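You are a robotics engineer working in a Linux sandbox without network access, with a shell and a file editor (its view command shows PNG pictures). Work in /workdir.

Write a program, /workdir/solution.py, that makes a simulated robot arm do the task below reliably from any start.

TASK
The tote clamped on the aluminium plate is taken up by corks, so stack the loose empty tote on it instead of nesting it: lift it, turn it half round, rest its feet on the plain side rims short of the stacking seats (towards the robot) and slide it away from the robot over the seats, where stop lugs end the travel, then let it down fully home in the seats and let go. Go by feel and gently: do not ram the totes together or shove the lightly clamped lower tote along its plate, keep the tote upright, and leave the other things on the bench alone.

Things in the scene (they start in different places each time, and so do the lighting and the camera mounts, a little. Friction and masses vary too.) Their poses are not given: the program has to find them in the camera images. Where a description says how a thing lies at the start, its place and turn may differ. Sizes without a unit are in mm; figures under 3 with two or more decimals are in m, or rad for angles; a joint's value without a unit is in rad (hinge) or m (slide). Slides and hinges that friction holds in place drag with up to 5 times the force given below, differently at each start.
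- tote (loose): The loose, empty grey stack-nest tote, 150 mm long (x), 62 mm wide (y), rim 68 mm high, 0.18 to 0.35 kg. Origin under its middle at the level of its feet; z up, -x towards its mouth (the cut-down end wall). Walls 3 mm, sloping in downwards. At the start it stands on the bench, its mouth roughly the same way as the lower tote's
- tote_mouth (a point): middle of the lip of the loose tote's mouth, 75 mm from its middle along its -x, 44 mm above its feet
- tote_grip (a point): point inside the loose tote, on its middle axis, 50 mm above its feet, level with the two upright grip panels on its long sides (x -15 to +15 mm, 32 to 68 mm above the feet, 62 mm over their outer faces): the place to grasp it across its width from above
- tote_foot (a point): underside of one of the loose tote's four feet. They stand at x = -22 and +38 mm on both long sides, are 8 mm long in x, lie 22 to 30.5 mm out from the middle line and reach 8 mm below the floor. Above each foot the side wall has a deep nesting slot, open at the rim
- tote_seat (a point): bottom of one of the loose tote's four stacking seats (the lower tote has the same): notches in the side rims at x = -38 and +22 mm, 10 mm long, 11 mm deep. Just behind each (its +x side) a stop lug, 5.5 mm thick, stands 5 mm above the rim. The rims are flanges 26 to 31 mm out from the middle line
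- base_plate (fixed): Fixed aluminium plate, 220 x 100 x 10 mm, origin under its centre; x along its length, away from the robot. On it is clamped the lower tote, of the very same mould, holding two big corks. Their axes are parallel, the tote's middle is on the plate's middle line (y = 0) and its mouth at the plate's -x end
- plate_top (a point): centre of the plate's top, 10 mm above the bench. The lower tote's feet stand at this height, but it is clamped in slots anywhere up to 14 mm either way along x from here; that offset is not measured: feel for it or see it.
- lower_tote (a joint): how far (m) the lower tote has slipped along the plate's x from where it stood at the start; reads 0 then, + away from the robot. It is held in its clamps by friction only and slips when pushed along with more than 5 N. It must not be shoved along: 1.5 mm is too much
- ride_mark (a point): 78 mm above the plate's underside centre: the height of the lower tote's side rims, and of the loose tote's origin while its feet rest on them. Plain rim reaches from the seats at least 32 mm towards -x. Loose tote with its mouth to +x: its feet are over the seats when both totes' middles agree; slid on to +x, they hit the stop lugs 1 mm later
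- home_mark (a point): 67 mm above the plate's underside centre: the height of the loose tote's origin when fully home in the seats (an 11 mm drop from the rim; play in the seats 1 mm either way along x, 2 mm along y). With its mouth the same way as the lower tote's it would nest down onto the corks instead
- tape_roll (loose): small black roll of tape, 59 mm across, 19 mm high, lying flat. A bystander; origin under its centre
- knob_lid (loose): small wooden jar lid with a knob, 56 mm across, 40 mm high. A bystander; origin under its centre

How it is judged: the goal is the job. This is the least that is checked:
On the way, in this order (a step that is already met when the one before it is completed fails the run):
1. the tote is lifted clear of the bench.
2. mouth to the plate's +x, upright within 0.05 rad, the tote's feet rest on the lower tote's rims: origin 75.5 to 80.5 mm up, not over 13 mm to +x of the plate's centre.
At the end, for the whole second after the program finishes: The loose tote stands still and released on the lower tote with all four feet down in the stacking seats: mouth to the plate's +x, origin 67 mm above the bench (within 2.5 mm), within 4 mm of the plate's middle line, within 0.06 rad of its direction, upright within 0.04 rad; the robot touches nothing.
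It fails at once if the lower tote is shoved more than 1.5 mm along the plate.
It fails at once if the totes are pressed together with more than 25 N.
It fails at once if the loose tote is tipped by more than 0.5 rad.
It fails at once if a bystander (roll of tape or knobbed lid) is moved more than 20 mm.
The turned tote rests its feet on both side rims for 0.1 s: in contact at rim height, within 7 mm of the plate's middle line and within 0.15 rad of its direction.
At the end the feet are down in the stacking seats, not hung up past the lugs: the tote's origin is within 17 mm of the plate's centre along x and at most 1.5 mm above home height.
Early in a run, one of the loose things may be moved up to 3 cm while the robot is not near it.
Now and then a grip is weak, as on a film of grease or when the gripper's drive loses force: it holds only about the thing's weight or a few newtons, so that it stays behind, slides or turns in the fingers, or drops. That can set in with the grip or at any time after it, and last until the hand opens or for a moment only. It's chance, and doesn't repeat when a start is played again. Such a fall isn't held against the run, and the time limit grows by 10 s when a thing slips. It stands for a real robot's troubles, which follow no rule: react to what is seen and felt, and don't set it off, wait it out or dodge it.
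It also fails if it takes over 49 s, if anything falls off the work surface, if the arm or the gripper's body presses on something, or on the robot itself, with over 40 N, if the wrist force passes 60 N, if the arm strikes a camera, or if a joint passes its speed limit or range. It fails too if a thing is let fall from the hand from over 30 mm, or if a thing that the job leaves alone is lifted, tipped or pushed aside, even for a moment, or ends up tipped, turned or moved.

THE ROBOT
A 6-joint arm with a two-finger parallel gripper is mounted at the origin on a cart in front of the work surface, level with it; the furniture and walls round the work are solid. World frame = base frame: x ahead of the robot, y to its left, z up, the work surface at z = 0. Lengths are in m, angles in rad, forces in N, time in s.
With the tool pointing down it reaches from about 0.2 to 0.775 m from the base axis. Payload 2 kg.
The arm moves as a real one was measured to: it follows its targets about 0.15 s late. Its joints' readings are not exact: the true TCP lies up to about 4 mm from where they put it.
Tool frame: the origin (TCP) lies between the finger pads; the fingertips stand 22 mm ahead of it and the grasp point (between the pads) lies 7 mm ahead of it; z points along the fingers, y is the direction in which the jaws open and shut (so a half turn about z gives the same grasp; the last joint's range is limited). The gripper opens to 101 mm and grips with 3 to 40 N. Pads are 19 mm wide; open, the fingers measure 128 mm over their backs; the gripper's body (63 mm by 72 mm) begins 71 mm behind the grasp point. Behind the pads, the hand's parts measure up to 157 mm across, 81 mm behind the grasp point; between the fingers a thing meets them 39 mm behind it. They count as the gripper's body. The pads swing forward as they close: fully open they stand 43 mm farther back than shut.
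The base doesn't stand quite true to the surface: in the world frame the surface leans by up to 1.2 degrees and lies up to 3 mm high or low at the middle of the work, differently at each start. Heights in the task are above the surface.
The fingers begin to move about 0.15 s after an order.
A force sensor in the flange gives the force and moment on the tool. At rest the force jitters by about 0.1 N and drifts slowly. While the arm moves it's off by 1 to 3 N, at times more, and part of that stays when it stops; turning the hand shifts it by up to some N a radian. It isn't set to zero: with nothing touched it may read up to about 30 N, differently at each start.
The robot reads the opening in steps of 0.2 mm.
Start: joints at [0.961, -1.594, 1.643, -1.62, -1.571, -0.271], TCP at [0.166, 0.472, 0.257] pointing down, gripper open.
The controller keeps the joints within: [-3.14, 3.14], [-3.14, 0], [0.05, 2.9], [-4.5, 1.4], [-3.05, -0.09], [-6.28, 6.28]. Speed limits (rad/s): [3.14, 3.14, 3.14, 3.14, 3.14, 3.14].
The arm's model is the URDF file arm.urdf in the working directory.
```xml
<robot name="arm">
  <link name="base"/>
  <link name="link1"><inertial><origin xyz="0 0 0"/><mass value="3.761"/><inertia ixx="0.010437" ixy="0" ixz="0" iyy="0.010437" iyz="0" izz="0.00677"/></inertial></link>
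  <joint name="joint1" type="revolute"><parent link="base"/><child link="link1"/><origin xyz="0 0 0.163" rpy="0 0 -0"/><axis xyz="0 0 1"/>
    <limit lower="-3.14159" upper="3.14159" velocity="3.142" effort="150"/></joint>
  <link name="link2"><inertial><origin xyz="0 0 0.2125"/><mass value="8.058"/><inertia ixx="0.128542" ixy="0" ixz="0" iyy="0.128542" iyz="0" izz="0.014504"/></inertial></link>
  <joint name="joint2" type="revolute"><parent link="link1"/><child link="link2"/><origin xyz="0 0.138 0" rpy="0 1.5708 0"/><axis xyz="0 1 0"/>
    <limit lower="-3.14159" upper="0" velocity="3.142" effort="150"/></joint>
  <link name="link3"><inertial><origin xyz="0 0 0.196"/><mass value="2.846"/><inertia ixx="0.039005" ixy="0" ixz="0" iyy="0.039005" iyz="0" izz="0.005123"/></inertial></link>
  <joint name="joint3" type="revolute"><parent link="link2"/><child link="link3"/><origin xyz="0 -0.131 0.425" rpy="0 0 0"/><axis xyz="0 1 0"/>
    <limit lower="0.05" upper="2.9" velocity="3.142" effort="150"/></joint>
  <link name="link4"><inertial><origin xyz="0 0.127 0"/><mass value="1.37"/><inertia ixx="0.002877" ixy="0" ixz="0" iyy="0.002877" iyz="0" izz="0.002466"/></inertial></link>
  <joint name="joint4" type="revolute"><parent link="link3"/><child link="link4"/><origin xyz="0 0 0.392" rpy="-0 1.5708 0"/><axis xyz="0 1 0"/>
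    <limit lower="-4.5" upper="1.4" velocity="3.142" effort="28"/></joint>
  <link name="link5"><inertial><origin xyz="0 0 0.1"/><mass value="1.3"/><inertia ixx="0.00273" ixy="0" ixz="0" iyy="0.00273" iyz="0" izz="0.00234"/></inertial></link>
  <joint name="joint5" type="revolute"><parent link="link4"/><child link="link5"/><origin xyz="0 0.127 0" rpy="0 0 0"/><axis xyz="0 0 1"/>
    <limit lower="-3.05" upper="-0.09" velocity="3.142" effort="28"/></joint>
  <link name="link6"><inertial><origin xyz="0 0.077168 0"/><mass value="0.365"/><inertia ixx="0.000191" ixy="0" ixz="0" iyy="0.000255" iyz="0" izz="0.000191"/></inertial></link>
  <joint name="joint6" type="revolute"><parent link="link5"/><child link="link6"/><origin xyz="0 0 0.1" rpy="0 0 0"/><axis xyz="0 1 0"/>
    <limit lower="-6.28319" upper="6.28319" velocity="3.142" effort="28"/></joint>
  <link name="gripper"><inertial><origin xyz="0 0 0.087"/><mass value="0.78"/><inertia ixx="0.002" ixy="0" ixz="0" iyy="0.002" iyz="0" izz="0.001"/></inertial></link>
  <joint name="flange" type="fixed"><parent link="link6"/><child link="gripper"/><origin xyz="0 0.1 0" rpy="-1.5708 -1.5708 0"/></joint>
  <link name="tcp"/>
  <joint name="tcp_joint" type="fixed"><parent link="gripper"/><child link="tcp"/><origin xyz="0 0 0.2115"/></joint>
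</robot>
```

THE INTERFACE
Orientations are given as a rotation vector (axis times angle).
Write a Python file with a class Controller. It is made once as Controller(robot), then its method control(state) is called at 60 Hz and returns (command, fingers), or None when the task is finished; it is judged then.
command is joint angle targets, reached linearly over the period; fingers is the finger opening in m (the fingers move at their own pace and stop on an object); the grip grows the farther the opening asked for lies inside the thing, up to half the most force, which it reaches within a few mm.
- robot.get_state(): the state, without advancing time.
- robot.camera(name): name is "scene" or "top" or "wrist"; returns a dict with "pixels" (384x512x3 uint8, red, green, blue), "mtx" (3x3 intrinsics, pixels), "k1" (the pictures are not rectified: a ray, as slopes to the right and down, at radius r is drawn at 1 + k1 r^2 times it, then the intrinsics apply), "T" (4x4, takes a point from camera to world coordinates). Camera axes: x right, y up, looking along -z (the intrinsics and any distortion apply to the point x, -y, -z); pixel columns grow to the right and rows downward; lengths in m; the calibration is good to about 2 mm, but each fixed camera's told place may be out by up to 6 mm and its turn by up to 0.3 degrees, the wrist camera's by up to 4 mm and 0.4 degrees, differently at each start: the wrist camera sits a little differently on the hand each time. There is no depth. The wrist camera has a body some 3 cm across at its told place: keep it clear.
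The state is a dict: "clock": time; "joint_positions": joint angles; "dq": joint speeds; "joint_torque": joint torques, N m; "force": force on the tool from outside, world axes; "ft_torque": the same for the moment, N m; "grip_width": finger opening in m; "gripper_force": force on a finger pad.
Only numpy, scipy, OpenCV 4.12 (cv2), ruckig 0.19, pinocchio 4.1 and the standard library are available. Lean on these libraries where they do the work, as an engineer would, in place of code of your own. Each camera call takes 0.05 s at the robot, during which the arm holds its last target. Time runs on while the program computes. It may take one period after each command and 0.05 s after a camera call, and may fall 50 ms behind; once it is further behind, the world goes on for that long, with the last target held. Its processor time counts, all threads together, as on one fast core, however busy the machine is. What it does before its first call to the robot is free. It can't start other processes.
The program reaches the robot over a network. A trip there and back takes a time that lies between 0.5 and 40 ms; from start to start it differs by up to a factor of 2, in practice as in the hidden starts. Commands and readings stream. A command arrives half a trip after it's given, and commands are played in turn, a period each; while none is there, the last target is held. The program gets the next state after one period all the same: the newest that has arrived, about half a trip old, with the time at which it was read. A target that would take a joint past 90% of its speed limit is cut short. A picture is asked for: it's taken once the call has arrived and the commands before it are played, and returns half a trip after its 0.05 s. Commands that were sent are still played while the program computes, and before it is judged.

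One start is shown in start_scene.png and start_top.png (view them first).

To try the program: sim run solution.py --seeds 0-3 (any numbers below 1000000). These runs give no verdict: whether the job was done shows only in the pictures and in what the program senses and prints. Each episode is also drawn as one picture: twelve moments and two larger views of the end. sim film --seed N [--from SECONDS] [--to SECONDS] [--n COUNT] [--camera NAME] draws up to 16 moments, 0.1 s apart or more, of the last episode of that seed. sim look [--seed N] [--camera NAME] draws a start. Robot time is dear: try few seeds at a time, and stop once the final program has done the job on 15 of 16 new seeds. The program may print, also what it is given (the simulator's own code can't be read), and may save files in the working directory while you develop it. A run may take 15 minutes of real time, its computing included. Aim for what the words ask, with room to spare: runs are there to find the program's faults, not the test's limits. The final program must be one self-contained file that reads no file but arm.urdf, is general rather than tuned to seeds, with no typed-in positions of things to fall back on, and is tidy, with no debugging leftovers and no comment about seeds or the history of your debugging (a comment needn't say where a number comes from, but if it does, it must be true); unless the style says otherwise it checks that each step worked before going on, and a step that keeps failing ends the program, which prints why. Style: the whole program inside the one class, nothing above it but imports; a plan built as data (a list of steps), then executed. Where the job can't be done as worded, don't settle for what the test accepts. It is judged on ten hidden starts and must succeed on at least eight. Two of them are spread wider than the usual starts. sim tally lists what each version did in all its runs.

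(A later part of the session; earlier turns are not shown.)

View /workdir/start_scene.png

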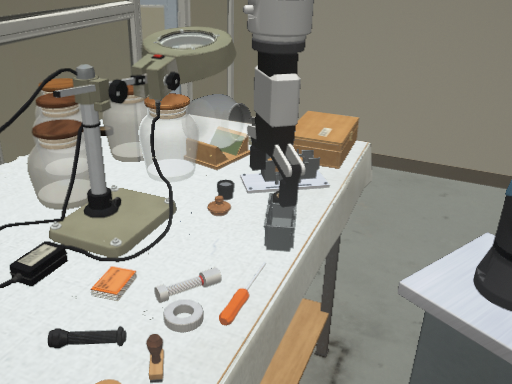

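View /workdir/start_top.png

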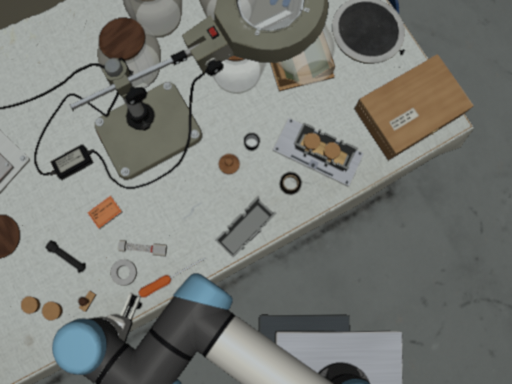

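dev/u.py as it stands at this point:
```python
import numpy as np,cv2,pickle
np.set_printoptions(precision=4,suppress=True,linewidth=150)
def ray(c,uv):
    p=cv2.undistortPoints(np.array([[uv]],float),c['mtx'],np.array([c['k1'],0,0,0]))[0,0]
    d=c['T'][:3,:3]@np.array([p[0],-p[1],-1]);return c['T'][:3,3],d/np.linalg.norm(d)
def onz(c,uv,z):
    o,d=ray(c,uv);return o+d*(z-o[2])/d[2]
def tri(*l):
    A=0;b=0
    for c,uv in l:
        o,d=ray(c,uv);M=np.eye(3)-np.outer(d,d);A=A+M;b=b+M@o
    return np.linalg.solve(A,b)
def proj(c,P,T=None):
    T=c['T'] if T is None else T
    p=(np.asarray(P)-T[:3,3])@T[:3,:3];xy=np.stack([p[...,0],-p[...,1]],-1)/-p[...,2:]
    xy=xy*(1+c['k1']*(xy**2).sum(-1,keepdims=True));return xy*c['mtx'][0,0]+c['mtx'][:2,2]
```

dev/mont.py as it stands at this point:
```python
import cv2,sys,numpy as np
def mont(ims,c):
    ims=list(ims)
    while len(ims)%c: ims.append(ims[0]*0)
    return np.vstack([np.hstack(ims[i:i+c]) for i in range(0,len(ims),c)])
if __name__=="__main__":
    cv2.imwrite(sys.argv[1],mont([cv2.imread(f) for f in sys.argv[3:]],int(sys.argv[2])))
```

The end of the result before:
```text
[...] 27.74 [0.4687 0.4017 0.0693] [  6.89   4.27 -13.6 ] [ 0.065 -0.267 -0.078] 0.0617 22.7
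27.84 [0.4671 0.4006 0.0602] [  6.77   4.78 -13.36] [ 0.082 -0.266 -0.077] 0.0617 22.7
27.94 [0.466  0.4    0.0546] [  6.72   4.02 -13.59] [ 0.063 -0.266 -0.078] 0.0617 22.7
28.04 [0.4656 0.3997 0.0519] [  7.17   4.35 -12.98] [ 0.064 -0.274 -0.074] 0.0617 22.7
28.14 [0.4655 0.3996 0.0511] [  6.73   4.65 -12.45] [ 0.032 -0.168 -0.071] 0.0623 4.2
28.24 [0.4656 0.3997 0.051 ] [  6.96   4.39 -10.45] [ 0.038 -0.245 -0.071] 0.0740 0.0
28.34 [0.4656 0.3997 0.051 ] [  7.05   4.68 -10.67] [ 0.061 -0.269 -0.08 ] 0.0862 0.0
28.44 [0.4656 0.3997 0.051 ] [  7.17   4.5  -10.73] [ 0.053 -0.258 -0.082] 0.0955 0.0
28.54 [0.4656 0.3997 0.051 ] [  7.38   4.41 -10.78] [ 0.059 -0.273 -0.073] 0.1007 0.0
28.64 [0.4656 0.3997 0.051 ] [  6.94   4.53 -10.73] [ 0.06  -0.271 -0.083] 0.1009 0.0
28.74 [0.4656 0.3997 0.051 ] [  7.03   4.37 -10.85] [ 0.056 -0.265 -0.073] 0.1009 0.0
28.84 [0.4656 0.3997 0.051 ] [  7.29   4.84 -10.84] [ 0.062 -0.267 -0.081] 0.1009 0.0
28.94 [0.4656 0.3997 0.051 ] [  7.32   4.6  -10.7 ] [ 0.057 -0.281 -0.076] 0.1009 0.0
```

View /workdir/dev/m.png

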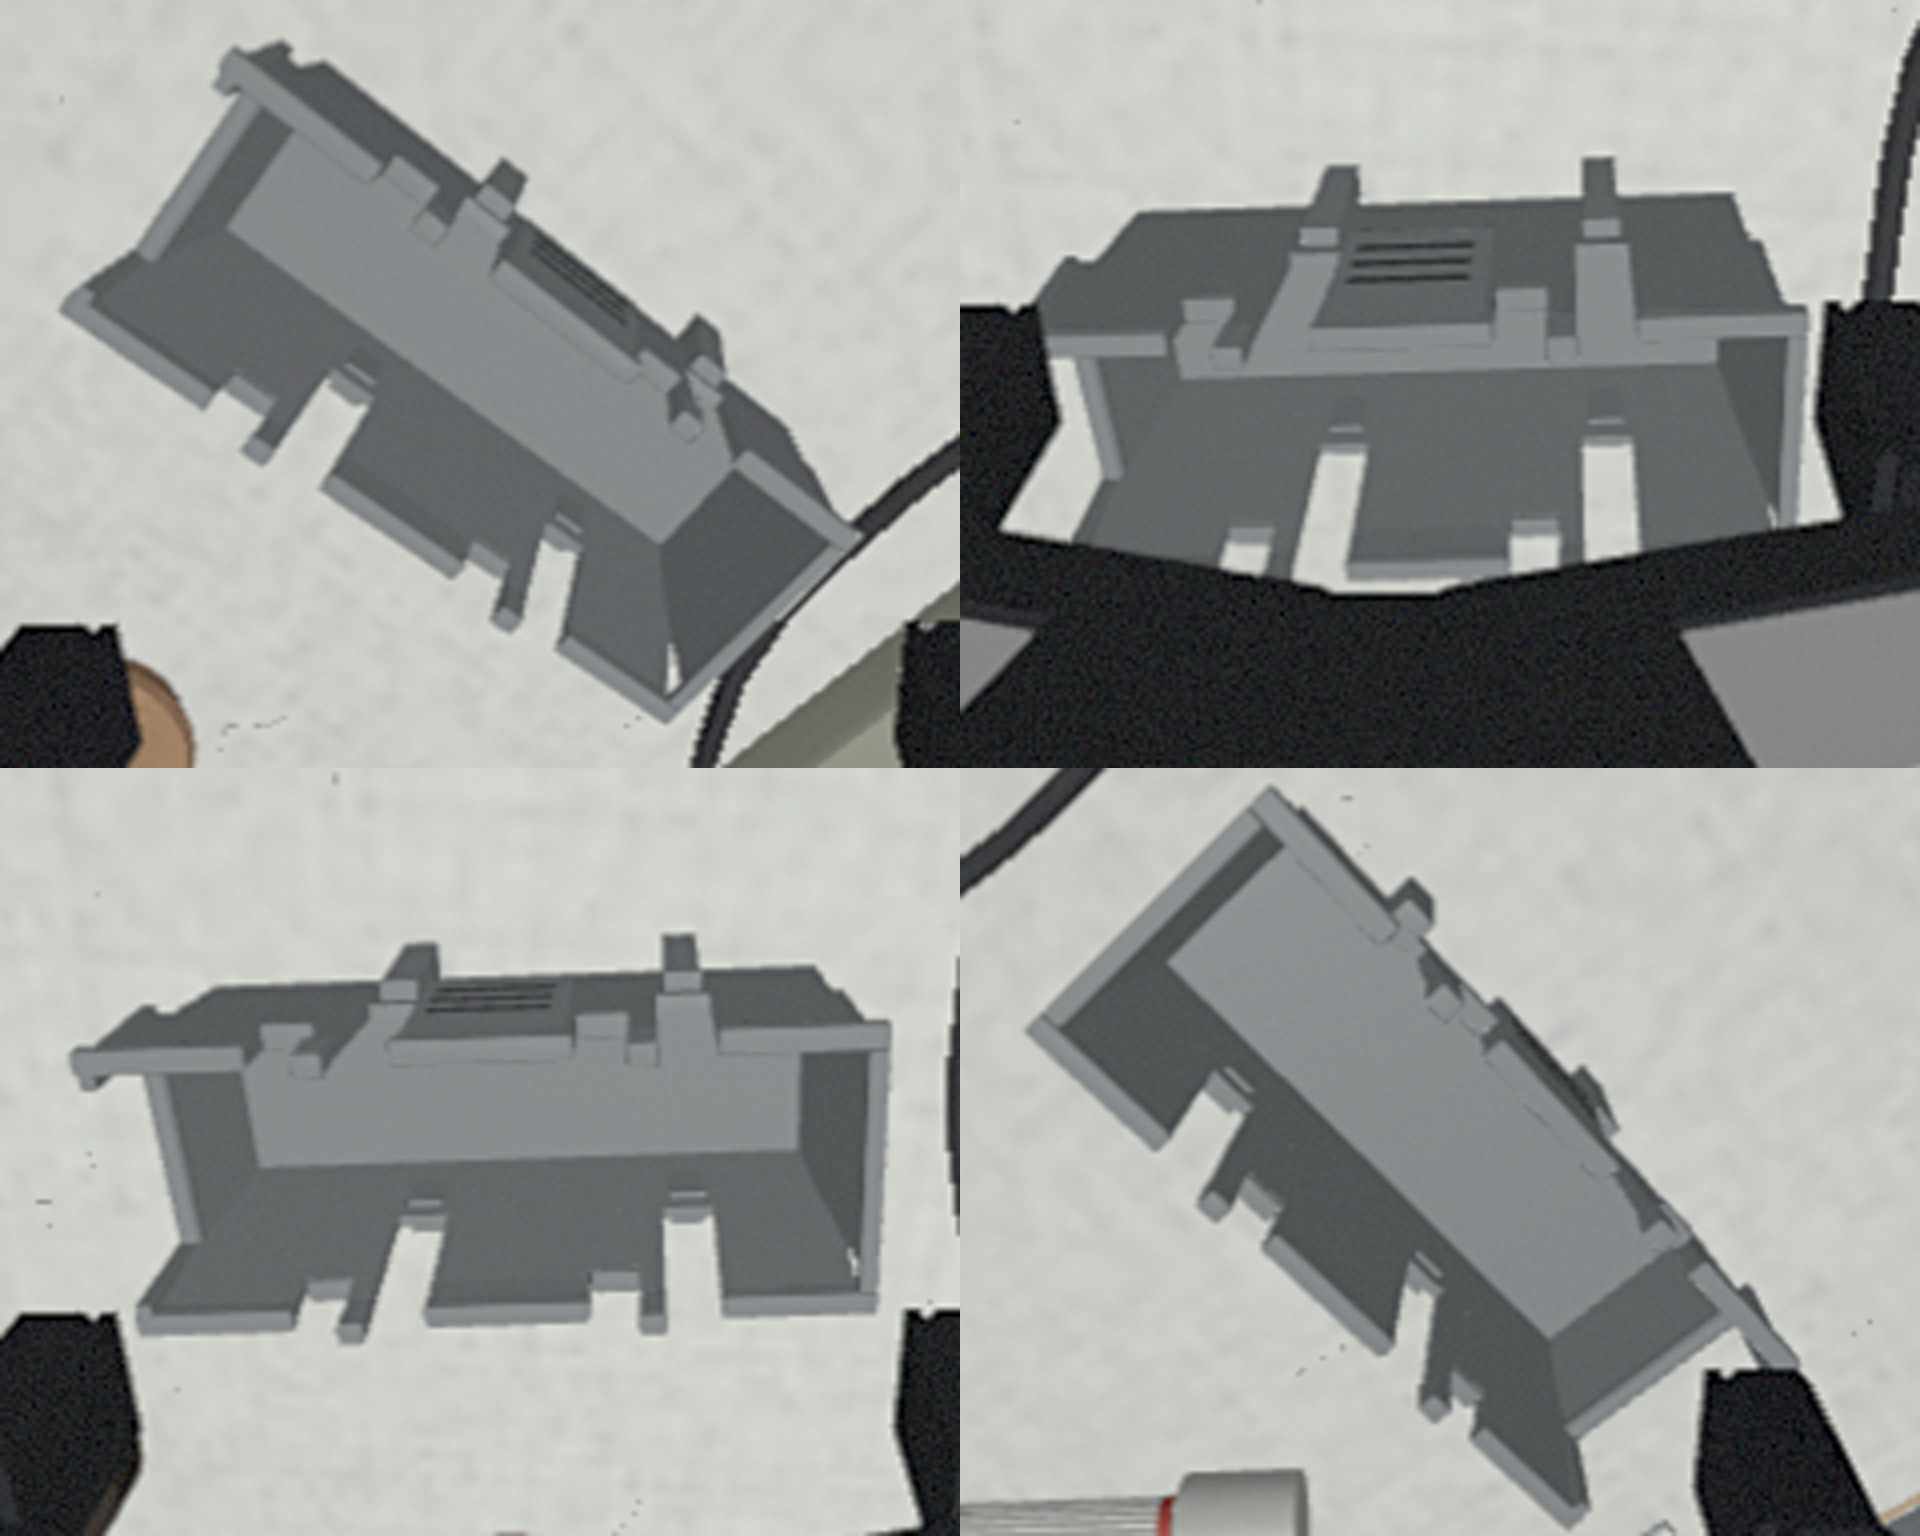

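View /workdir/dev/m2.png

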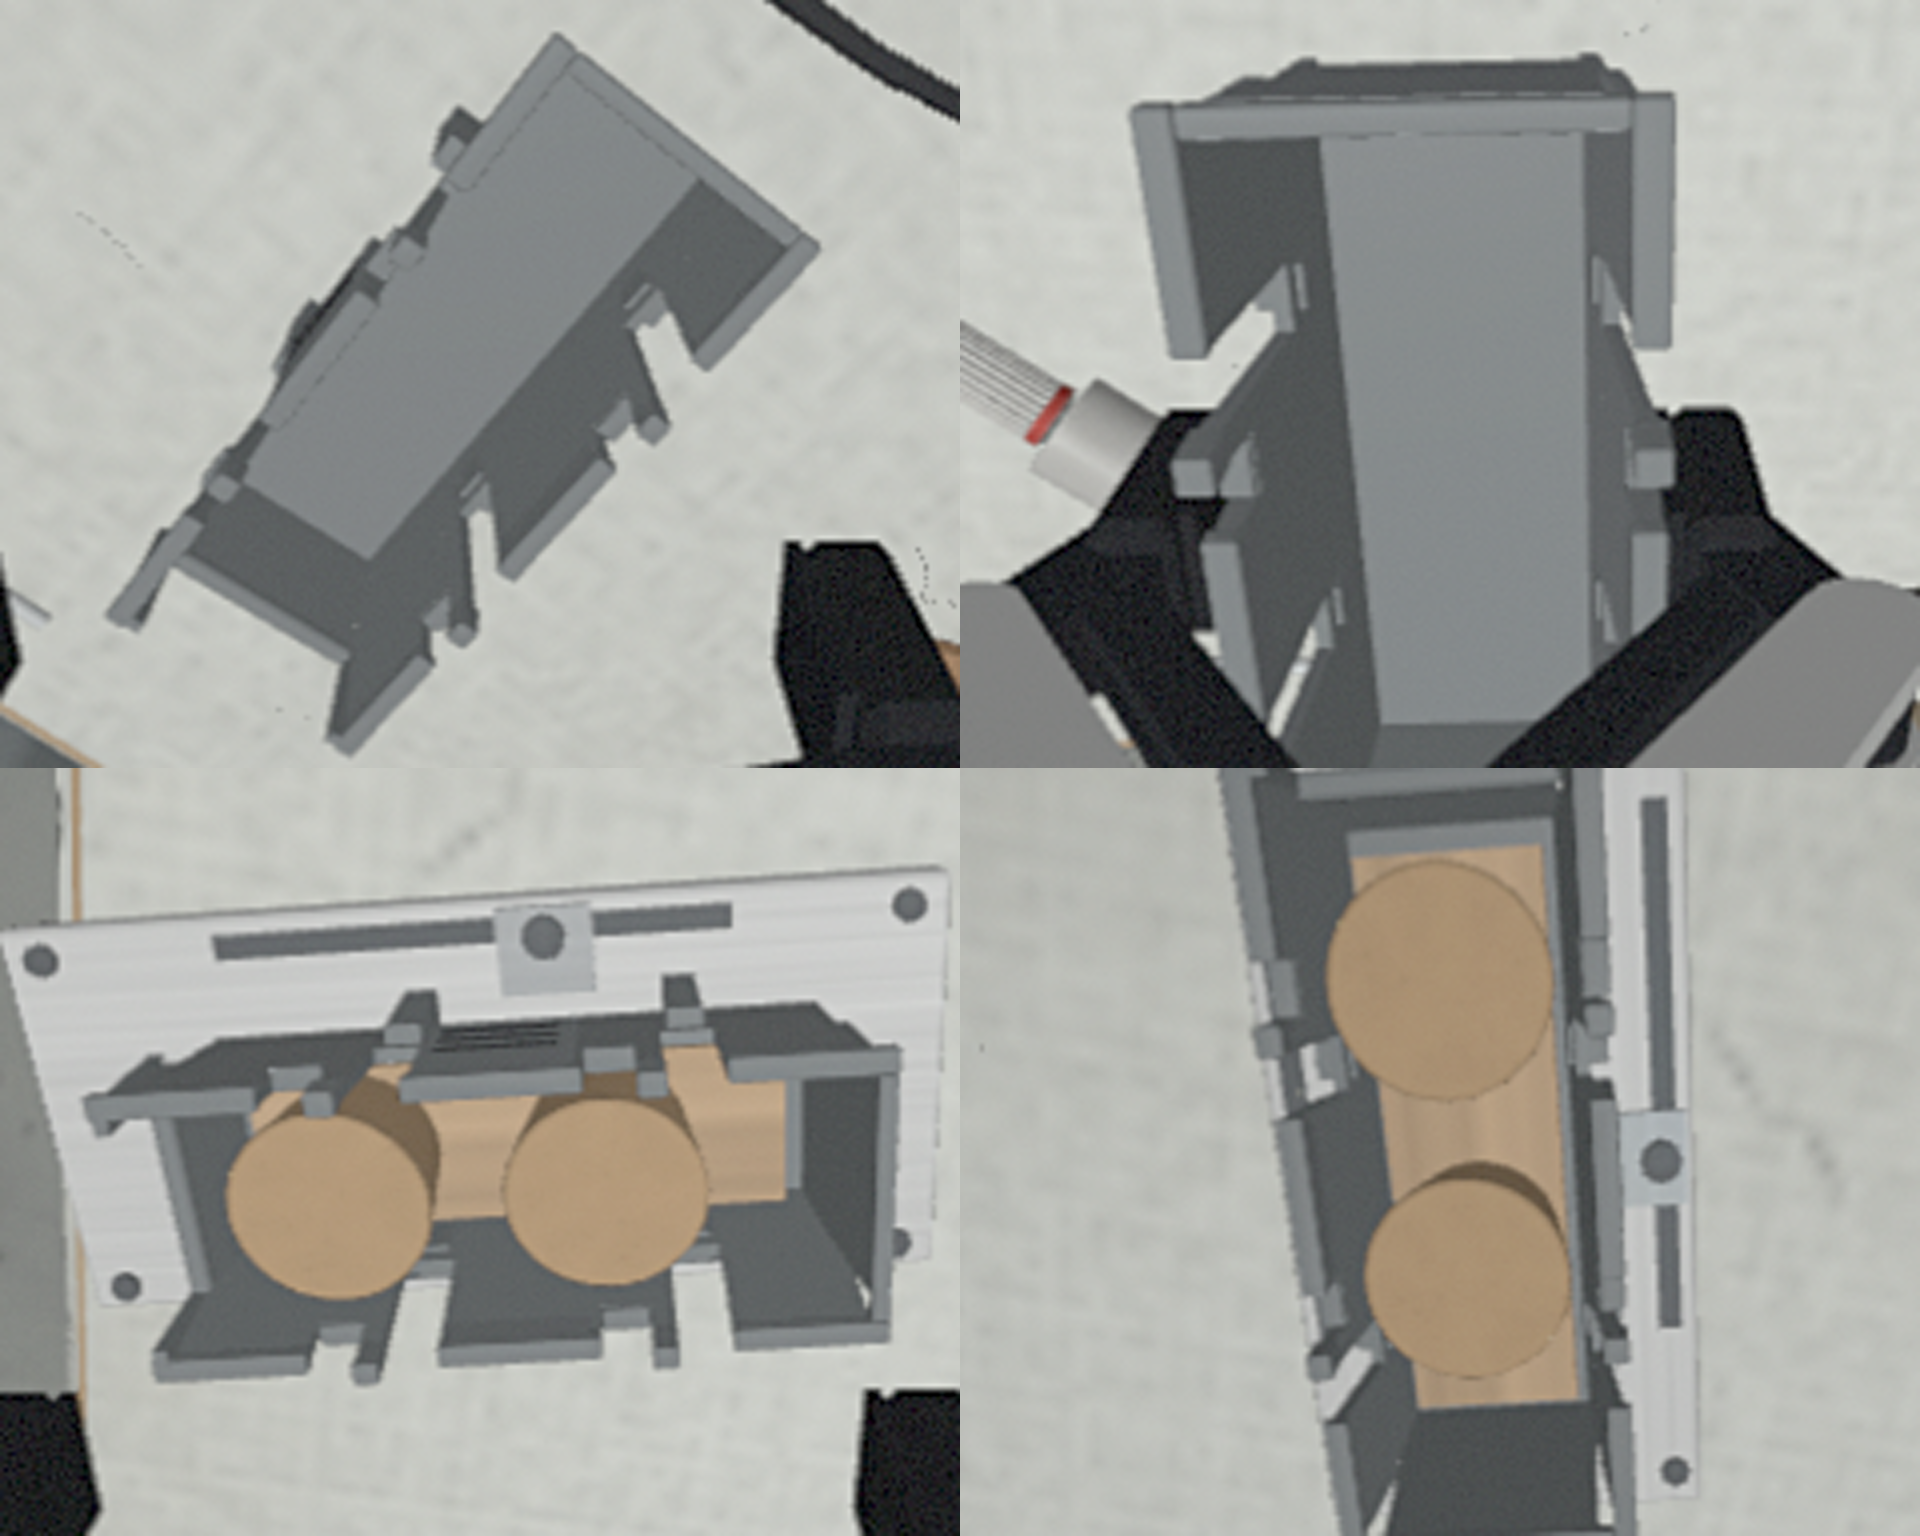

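```bash
cd /workdir/dev; cat > tri.py <<'E'
from u import *
from scipy.optimize import least_squares
import pinocchio as pin
ims,log=pickle.load(open('d1.pkl','rb'))
off={6:(90,90,0,0),7:(100,170,960,0),8:(90,110,0,768),10:(130,95,960,768),9:(120,110,0,0),15:(100,115,960,0),0:(100,90,0,768),4:(100,35,960,768)}
def px(i,x,y):
    a,b,c,d=off[i];return (a+(x-c+.5)/4-.5,b+(y-d+.5)/4-.5)
K={6:[((75,-31,68),(668,724)),((75,31,68),(862,538)),((-75,-31,68),(61,307)),((-43,-31,68),(204,410)),((43.5,-31,68),(556,649)),((-16.5,-31,68),(320,487)),((17,-31,68),(453,579)),((-75,31,68),(230,52)),((43.5,31,68),(745,451))],
8:[((75,31,68),(890,1024)),((75,-31,68),(877,1310)),((-75,-31,68),(139,1335)),((-75,31,68),(72,1054)),((43.5,-31,68),(723,1316)),((-43,-31,68),(295,1330)),((43.5,31,68),(719,1030)),((-43,31,68),(243,1048))],
10:[((75,31,68),(1024,1029)),((75,-31,68),(1271,786)),((-75,31,68),(1572,1528)),((43.5,31,68),(1157,1151)),((-75,-31,68),(1800,1361)),((-16.5,31,68),(1383,1357))],
9:[((75,31,68),(557,32)),((75,-31,68),(821,245)),((-75,-31,68),(349,757)),((-75,31,68),(106,615)),((43.5,-31,68),(706,372)),((-16.5,-31,68),(514,581))],
15:[((75,31,68),(1131,106)),((75,-31,68),(1674,93)),((43.5,31,68),(1170,358)),((43.5,-31,68),(1671,348)),((27,31,73),(1174,496)),((27,-31,73),(1675,486)),((17,31,68),(1202,543))],
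0:[((75,31,68),(900,1049)),((75,-31,68),(889,1341)),((-75,-31,68),(154,1382)),((-75,31,68),(85,1101)),((43.5,-31,68),(735,1350)),((-43,-31,68),(309,1374))],
7:[((75,31,68),(1807,311)),((43.5,31,68),(1638,319)),((-43,31,68),(1165,336)),((42,30.5,0),(1614,157)),((-26,30.5,0),(1328,167)),((-16.5,31,68),(1310,330))]}
C={}
for i,l in K.items():
    W=pin.SE3(pin.rpy.rpyToMatrix(0,0,.57 if i else .69),np.array([.4656,.3997,.1*(i==15)] if i else [.578,.047,.01])).homogeneous
    P=np.array([a for a,b in l])/1e3;U=np.array([px(i,*b) for a,b in l])
    f=lambda x:np.linalg.inv(W@pin.exp6(x).homogeneous)@ims[i]['T']
    r=least_squares(lambda x:np.r_[(proj(ims[i],P,f(x))-U).ravel(),x[3:5]*30],np.zeros(6));print(i,r.x,r.fun.std());C[i]=dict(ims[i],T=f(r.x))
def t(n,*l):print(n,tri(*[(C[a[0]],px(*a)) for a in l])*1e3)
t('floor -x -y',(6,228,228),(8,259,1167),(9,371,560))
t('floor +x -y',(6,659,543),(8,798,1150),(9,699,179))
t('floor -x +y',(10,1550,1339),(15,1381,724))
t('lip -y out',(6,137,250),(8,182,1245),(7,1105,480))
t('lip -y in',(6,153,261),(8,201,1243),(7,1123,478),(9,349,654))
t('wall bottom +x+y',(8,815,966),(7,1731,194),(6,786,421))
t('wall bottom -x+y',(8,218,988),(7,1139,213),(6,326,62))
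t('step -x+y',(8,147,1008),(7,1069,257),(6,283,41))
t('step +x+y',(8,843,990),(7,1760,240))
t('foot top',(8,698,972),(7,1620,220),(6,724,372))
t('slot bottom out',(8,709,995),(7,1628,243))
t('seat bottom out',(8,625,1015),(7,1546,289))
t('slot bottom far',(8,715,1219),(7,1635,444),(6,575,552))
t('slot bottom far in',(8,715,1206),(7,1634,435),(6,584,540))
t('seat far in',(8,639,1272),(7,1558,520))
t('seat far out',(8,639,1288),(7,1558,534))
for n,a,z in[('floor',(10,1167,963),11),('endflange',(8,869,1200),68),('panel in',(8,480,1063),68)]:print(n,onz(C[a[0]],px(*a),z/1e3)*1e3)
for z in (50,55,60): print([onz(C[0],px(0,*a),z/1e3)*1e3 for a in[(228,1200),(432,1210),(505,1190),(708,1195)]])
E
python3 tri.py
```

```text
6 [-0.0086 -0.0109  0.0011  0.0241 -0.0052  0.0355] 0.39520212242920555
8 [-0.0117 -0.0138  0.0006  0.0083  0.012   0.0316] 0.320684670551839
10 [-0.0155 -0.0085  0.0008  0.0141 -0.0014  0.0354] 0.4331335105088695
9 [-0.0152 -0.0135  0.      0.0028  0.0169  0.0312] 0.25739390882586466
15 [-0.017  -0.0016  0.0018  0.0031  0.0253  0.0197] 0.36020674826562255
0 [-0.0017 -0.0068 -0.0033  0.0071  0.0101  0.0574] 0.3497915948301655
7 [-0.0113 -0.0146  0.0012  0.0019  0.0042  0.0399] 0.22499737490229288
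floor -x -y [-66.2466 -22.4816   9.3936]
floor +x -y [ 64.873  -21.4699  12.2539]
floor -x +y [-70.1186  24.3293   2.8377]
lip -y out [-74.515  -24.4293  42.4332]
lip -y in [-70.3249 -23.7711  42.7919]
wall bottom +x+y [69.2198 22.6169  5.0892]
wall bottom -x+y [-70.1679  22.4314   4.7841]
step -x+y [-75.0057  27.7963  33.0518]
step +x+y [71.5677 26.4278 34.1027]
foot top [41.824  28.8838 26.8047]
slot bottom out [43.7109 25.5591 31.7372]
seat bottom out [26.5771 30.0685 55.5345]
slot bottom far [ 44.2392 -29.6241  29.6334]
slot bottom far in [ 43.9046 -25.3781  30.9792]
seat far in [ 26.6931 -26.807   56.5917]
seat far out [ 26.5191 -30.9295  56.3281]
floor [65.4837 22.143  11.    ]
endflange [72.5033 -5.2891 68.    ]
panel in [-0.3092 26.1453 68.    ]
[array([-59.0645,   1.228 ,  50.    ]), array([-17.0619,  -3.799 ,  50.    ]), array([-1.4189, -0.2388, 50.    ]), array([40.5887, -4.1075, 50.    ])]
[array([-57.1986,   3.3759,  55.    ]), array([-16.1344,  -1.5388,  55.    ]), array([-0.8409,  1.9419, 55.    ]), array([40.2282, -1.8404, 55.    ])]
[array([-55.3328,   5.5238,  60.    ]), array([-15.207 ,   0.7214,  60.    ]), array([-0.2629,  4.1226, 60.    ]), array([39.8677,  0.4267, 60.    ])]
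```

```bash
cd /workdir/dev; cat > fitm.py <<'E'
from u import *
import pinocchio as pin,itertools,time,io,contextlib
from scipy.optimize import least_squares
from mont import mont
with contextlib.redirect_stdout(io.StringIO()):
    from tri import C,ims
D=dict(fy=21.8,sy=.09,fx=65.5,sx=.11,fz=11,wb=7,ft=3,slot=31,x1=69.3,x2=72.5,x3=74.,ex0=71,ex1=75,lip0=70,lip1=74.5,foot=26,th=3,seat=57,step=32,lipz=44,rim0=26,rim1=31)
def model(D):
    g=type('g',(),D);B=[]
    wy=lambda z:g.fy+g.sy*(z-11);wx=lambda z:g.fx+g.sx*(z-11)
    def wall(a,b,z0,z1):B.append((a,b,wy(z0),wy(z0)+g.th,z0,z1,0,g.sy))
    wall(-g.x1,g.x1,g.wb,g.slot)
    for a,b in[(-g.x2,-27.5),(-16.5,32.5),(43.5,g.x2)]:wall(a,b,g.slot,55)
    for a,b in[(-g.x3,-43),(-33,-27.5),(-16.5,17),(27,32.5),(43.5,g.x3)]:wall(a,b,55,66)
    for a,b,z0,z1 in[(-75,-43,68-g.ft,68),(-16.5,17,68-g.ft,68),(43.5,75,68-g.ft,68),(-33,-27.5,68-g.ft,73),(27,32.5,68-g.ft,73),(-43,-33,54,g.seat),(17,27,54,g.seat)]:B.append((a,b,g.rim0,g.rim1,z0,z1,0,0))
    B+=[(-26,-18,22,30.5,0,g.foot,0,0),(34,42,22,30.5,0,g.foot,0,0),(-15,15,27,31,32,66,0,0)]
    B+=[(a,b,-d,-c,e,f,sx,-sy) for a,b,c,d,e,f,sx,sy in B]
    B+=[(-wx(g.fz),wx(g.fz),-wy(g.fz),wy(g.fz),8,g.fz,0,0),(wx(8),wx(8)+3,-24.5,24.5,8,66,g.sx,0),(-wx(8)-3,-wx(8),-24.5,24.5,8,42,-g.sx,0),(g.ex0,g.ex1,-26,26,68-g.ft,68,0,0),(-g.lip1,-g.lip0,-25,25,41,g.lipz,0,0)]
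    B=np.array(B,float);h=(B[:,1:6:2]-B[:,0:6:2])/2e3;c=(B[:,1:6:2]+B[:,0:6:2])/2e3
    A=h[:,None,:]*np.eye(3);A[:,:2,2]=B[:,6:]*h[:,2:];c[:,:2]+=A[:,:2,2]
    return c,A
c0,A0=model(D);idx=[];U=[];ax=[]
for i in range(len(c0)):
    for k in range(3):
        n=max(1,round(np.linalg.norm(A0[i][:,k])*2/.0015))
        for s in itertools.product((-1,1),repeat=2):
            for t in (np.arange(n)+.5)/n*2-1: idx.append(i);U.append(np.insert(np.array(s,float),k,t));ax.append(k)
idx=np.array(idx);U=np.array(U);ax=np.array(ax)
def pts(D):
    c,A=model(D);return c[idx]+np.einsum('nij,nj->ni',A[idx],U),A[idx,:,ax]
def cast(D,o,P):
    c,A=model(D);I=np.linalg.inv(A);a=np.einsum('bij,bj->bi',I,o-c);d=np.einsum('bij,nj->nbi',I,P-o)
    t0=(-np.sign(d)-a)/d;t1=(np.sign(d)-a)/d;n=t0.max(2);n[n>t1.min(2)]=9
    b=n.argmin(1);r=np.arange(len(P));t=n[r,b]
    return t,np.where(t==9,2,t0[r,b].argmax(1)==2)
def edges(D,cam,T):
    P,E=pts(D);o=T[:3,3];k=np.where(cast(D,o,P)[0]>.999)[0];P,E=P[k],E[k]
    s=np.cross(E,P-o);s*=(np.linalg.norm(P-o,axis=1)/np.linalg.norm(s,axis=1)/295)[:,None]
    a,b,a2,b2=[cast(D,o,P+s*m)[1] for m in(.3,-.3,2,-2)]
    uv=proj(cam,P,T);t=proj(cam,P+E*.01,T)-uv;n=t[:,::-1]*[1,-1];n/=np.linalg.norm(n,axis=1)[:,None]
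    n*=(np.sign(((proj(cam,P+s,T)-uv)*n).sum(1))*np.sign(a-b))[:,None]
    ok=(a!=b)&(a==a2)&(b==b2)&(uv[:,1]<300)
    return k[ok],uv[ok],n[ok],(a+b)[ok]
def meas(cam,uv,n,R):
    s=np.arange(-R-1,R+1.01,.25);g=cam['pixels'].astype('f4').mean(2);m=(uv[:,None]+n[:,None]*s[:,None]).astype('f4')
    p=cv2.remap(g,m[...,0],m[...,1],cv2.INTER_CUBIC);d=p[:,6:]-p[:,:-6];s=s[3:-3]
    j=d[:,1:-1].argmax(1)+1;r=np.arange(len(j));a,b,c=d[r,j-1],d[r,j],d[r,j+1]
    return s[j]+.125*(a-c)/(a-2*b+c-1e-6),(b>8)&(b>=a)&(b>=c)&(p.min(1)>15)
if __name__=='__main__':
    V=list(range(6,16));W=ims[9]['T']@np.linalg.inv(C[9]['T'])
    Ts={i:C[i]['T'] if i in C else np.linalg.inv(W)@ims[i]['T'] for i in V};Ts[14]=Ts[15]
    names=[k for k in D if k not in('step','fz','th')];fs=1
    for it,R in enumerate([5,4,3,3,3,2,2,1.5,1.5]):
        O=[]
        for i in V:
            k,uv,n,ty=edges(D,ims[i],Ts[i]);e,ok=meas(ims[i],uv,n,R);O.append((i,k[ok],(uv+n*e[:,None])[ok],n[ok],ty[ok]))
        def DD(x):return dict(D,**{k:D[k]+v*(.02 if k in('sx','sy') else 1) for k,v in zip(names,x[60:])})
        def f(x):
            P=pts(DD(x))[0]
            return np.r_[np.concatenate([((proj(ims[i],P[k],pin.exp6(x[6*j:6*j+6]).homogeneous@Ts[i])-uv)*n).sum(1)+x[-3:][ty-1] for j,(i,k,uv,n,ty) in enumerate(O)]),x[60:]*(.1 if it>1 else 0)]
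        N=63+len(names)
        if it>1:r=least_squares(f,np.zeros(N),loss='soft_l1',f_scale=.3,x_scale='jac',max_nfev=12);x=r.x
        else:r=least_squares(lambda x:f(np.r_[x,np.zeros(N-60)]),np.zeros(60),loss='soft_l1',f_scale=.3,x_scale='jac',max_nfev=12);x=np.r_[r.x,np.zeros(N-60)]
        D=DD(x)
        for j,i in enumerate(V):Ts[i]=pin.exp6(x[6*j:6*j+6]).homogeneous@Ts[i]
        print(len(r.fun),np.median(abs(r.fun)),x[-3:])
    print({k:round(float(v),3) for k,v in D.items()})
    out=[]
    for i in V:
        W=ims[i]['T']@np.linalg.inv(Ts[i]);print(i,(W@[0,0,.05,1])[:3]*1e3,np.degrees(pin.rpy.matrixToRpy(W[:3,:3])))
        k,uv,n,ty=edges(D,ims[i],Ts[i]);e,ok=meas(ims[i],uv,n,2)
        im=cv2.resize((255*(ims[i]['pixels'][...,::-1]/255)**.6).astype('u1'),None,fx=4,fy=4,interpolation=cv2.INTER_CUBIC)
        for p,g in zip(uv,ok&(abs(e)<.5)):cv2.circle(im,tuple(np.round(p*4+1.5).astype(int)),2,(0,255,0) if g else(0,0,255),-1)
        x0,y0=((uv.min(0)+uv.max(0))*2-[480,400]).astype(int);out.append(im[y0:y0+800,x0:x0+960])
    cv2.imwrite('m.png',mont([out[j] for j in(0,2,5,9)],2))
E
time python3 fitm.py
```

View /workdir/dev/m.png

```text
8070 0.34466700370052894 [0. 0. 0.]
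8401 0.29614828041909663 [0. 0. 0.]
8383 0.11814739563869472 [ 0.0185 -0.1851  0.0616]
8716 0.11663769426716003 [ 0.0474 -0.2079 -0.008 ]
8865 0.12297182431407376 [ 0.0622 -0.211   0.0555]
8627 0.11610556684521808 [ 0.0386 -0.2237  0.0042]
8594 0.11509860913415876 [ 0.0362 -0.2242  0.0023]
8585 0.11342901573120881 [ 0.0321 -0.2261  0.0005]
8587 0.11498415271083282 [ 0.0313 -0.2272  0.0018]
{'fy': 21.412, 'sy': 0.1, 'fx': 65.605, 'sx': 0.109, 'fz': 11.0, 'wb': 7.583, 'ft': 3.203, 'slot': 33.94, 'x1': 69.194, 'x2': 71.647, 'x3': 74.096, 'ex0': 71.239, 'ex1': 74.973, 'lip0': 69.157, 'lip1': 73.968, 'foot': 29.676, 'th': 3.0, 'seat': 56.816, 'step': 32.0, 'lipz': 43.388, 'rim0': 26.171, 'rim1': 30.92}
6 [464.5863 384.4559  51.7961] [ 0.152   0.121  34.5306]
7 [463.7526 381.9305  52.0353] [ 0.3276  0.3027 34.5424]
8 [463.8647 382.1001  51.871 ] [ 0.4328  0.3067 34.5126]
9 [461.2322 380.9001  51.8291] [ 0.6897  0.3174 34.4802]
10 [457.8269 383.7675  51.8502] [ 0.9791 -0.1041 34.5444]
11 [459.1323 381.6047  52.0031] [ 1.0203 -0.0089 34.48  ]
12 [458.9617 381.7629  52.002 ] [ 1.0031  0.0065 34.5153]
13 [459.138  381.3943  51.9128] [ 0.9866  0.1025 34.5148]
14 [453.7725 390.2015  52.0247] [ 0.9198  0.1284 33.5197]
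15 [453.4214 390.0777 151.372 ] [ 0.9155  0.1484 33.5264]

real	0m22.472s
user	1m3.814s
sys	0m0.425s
```

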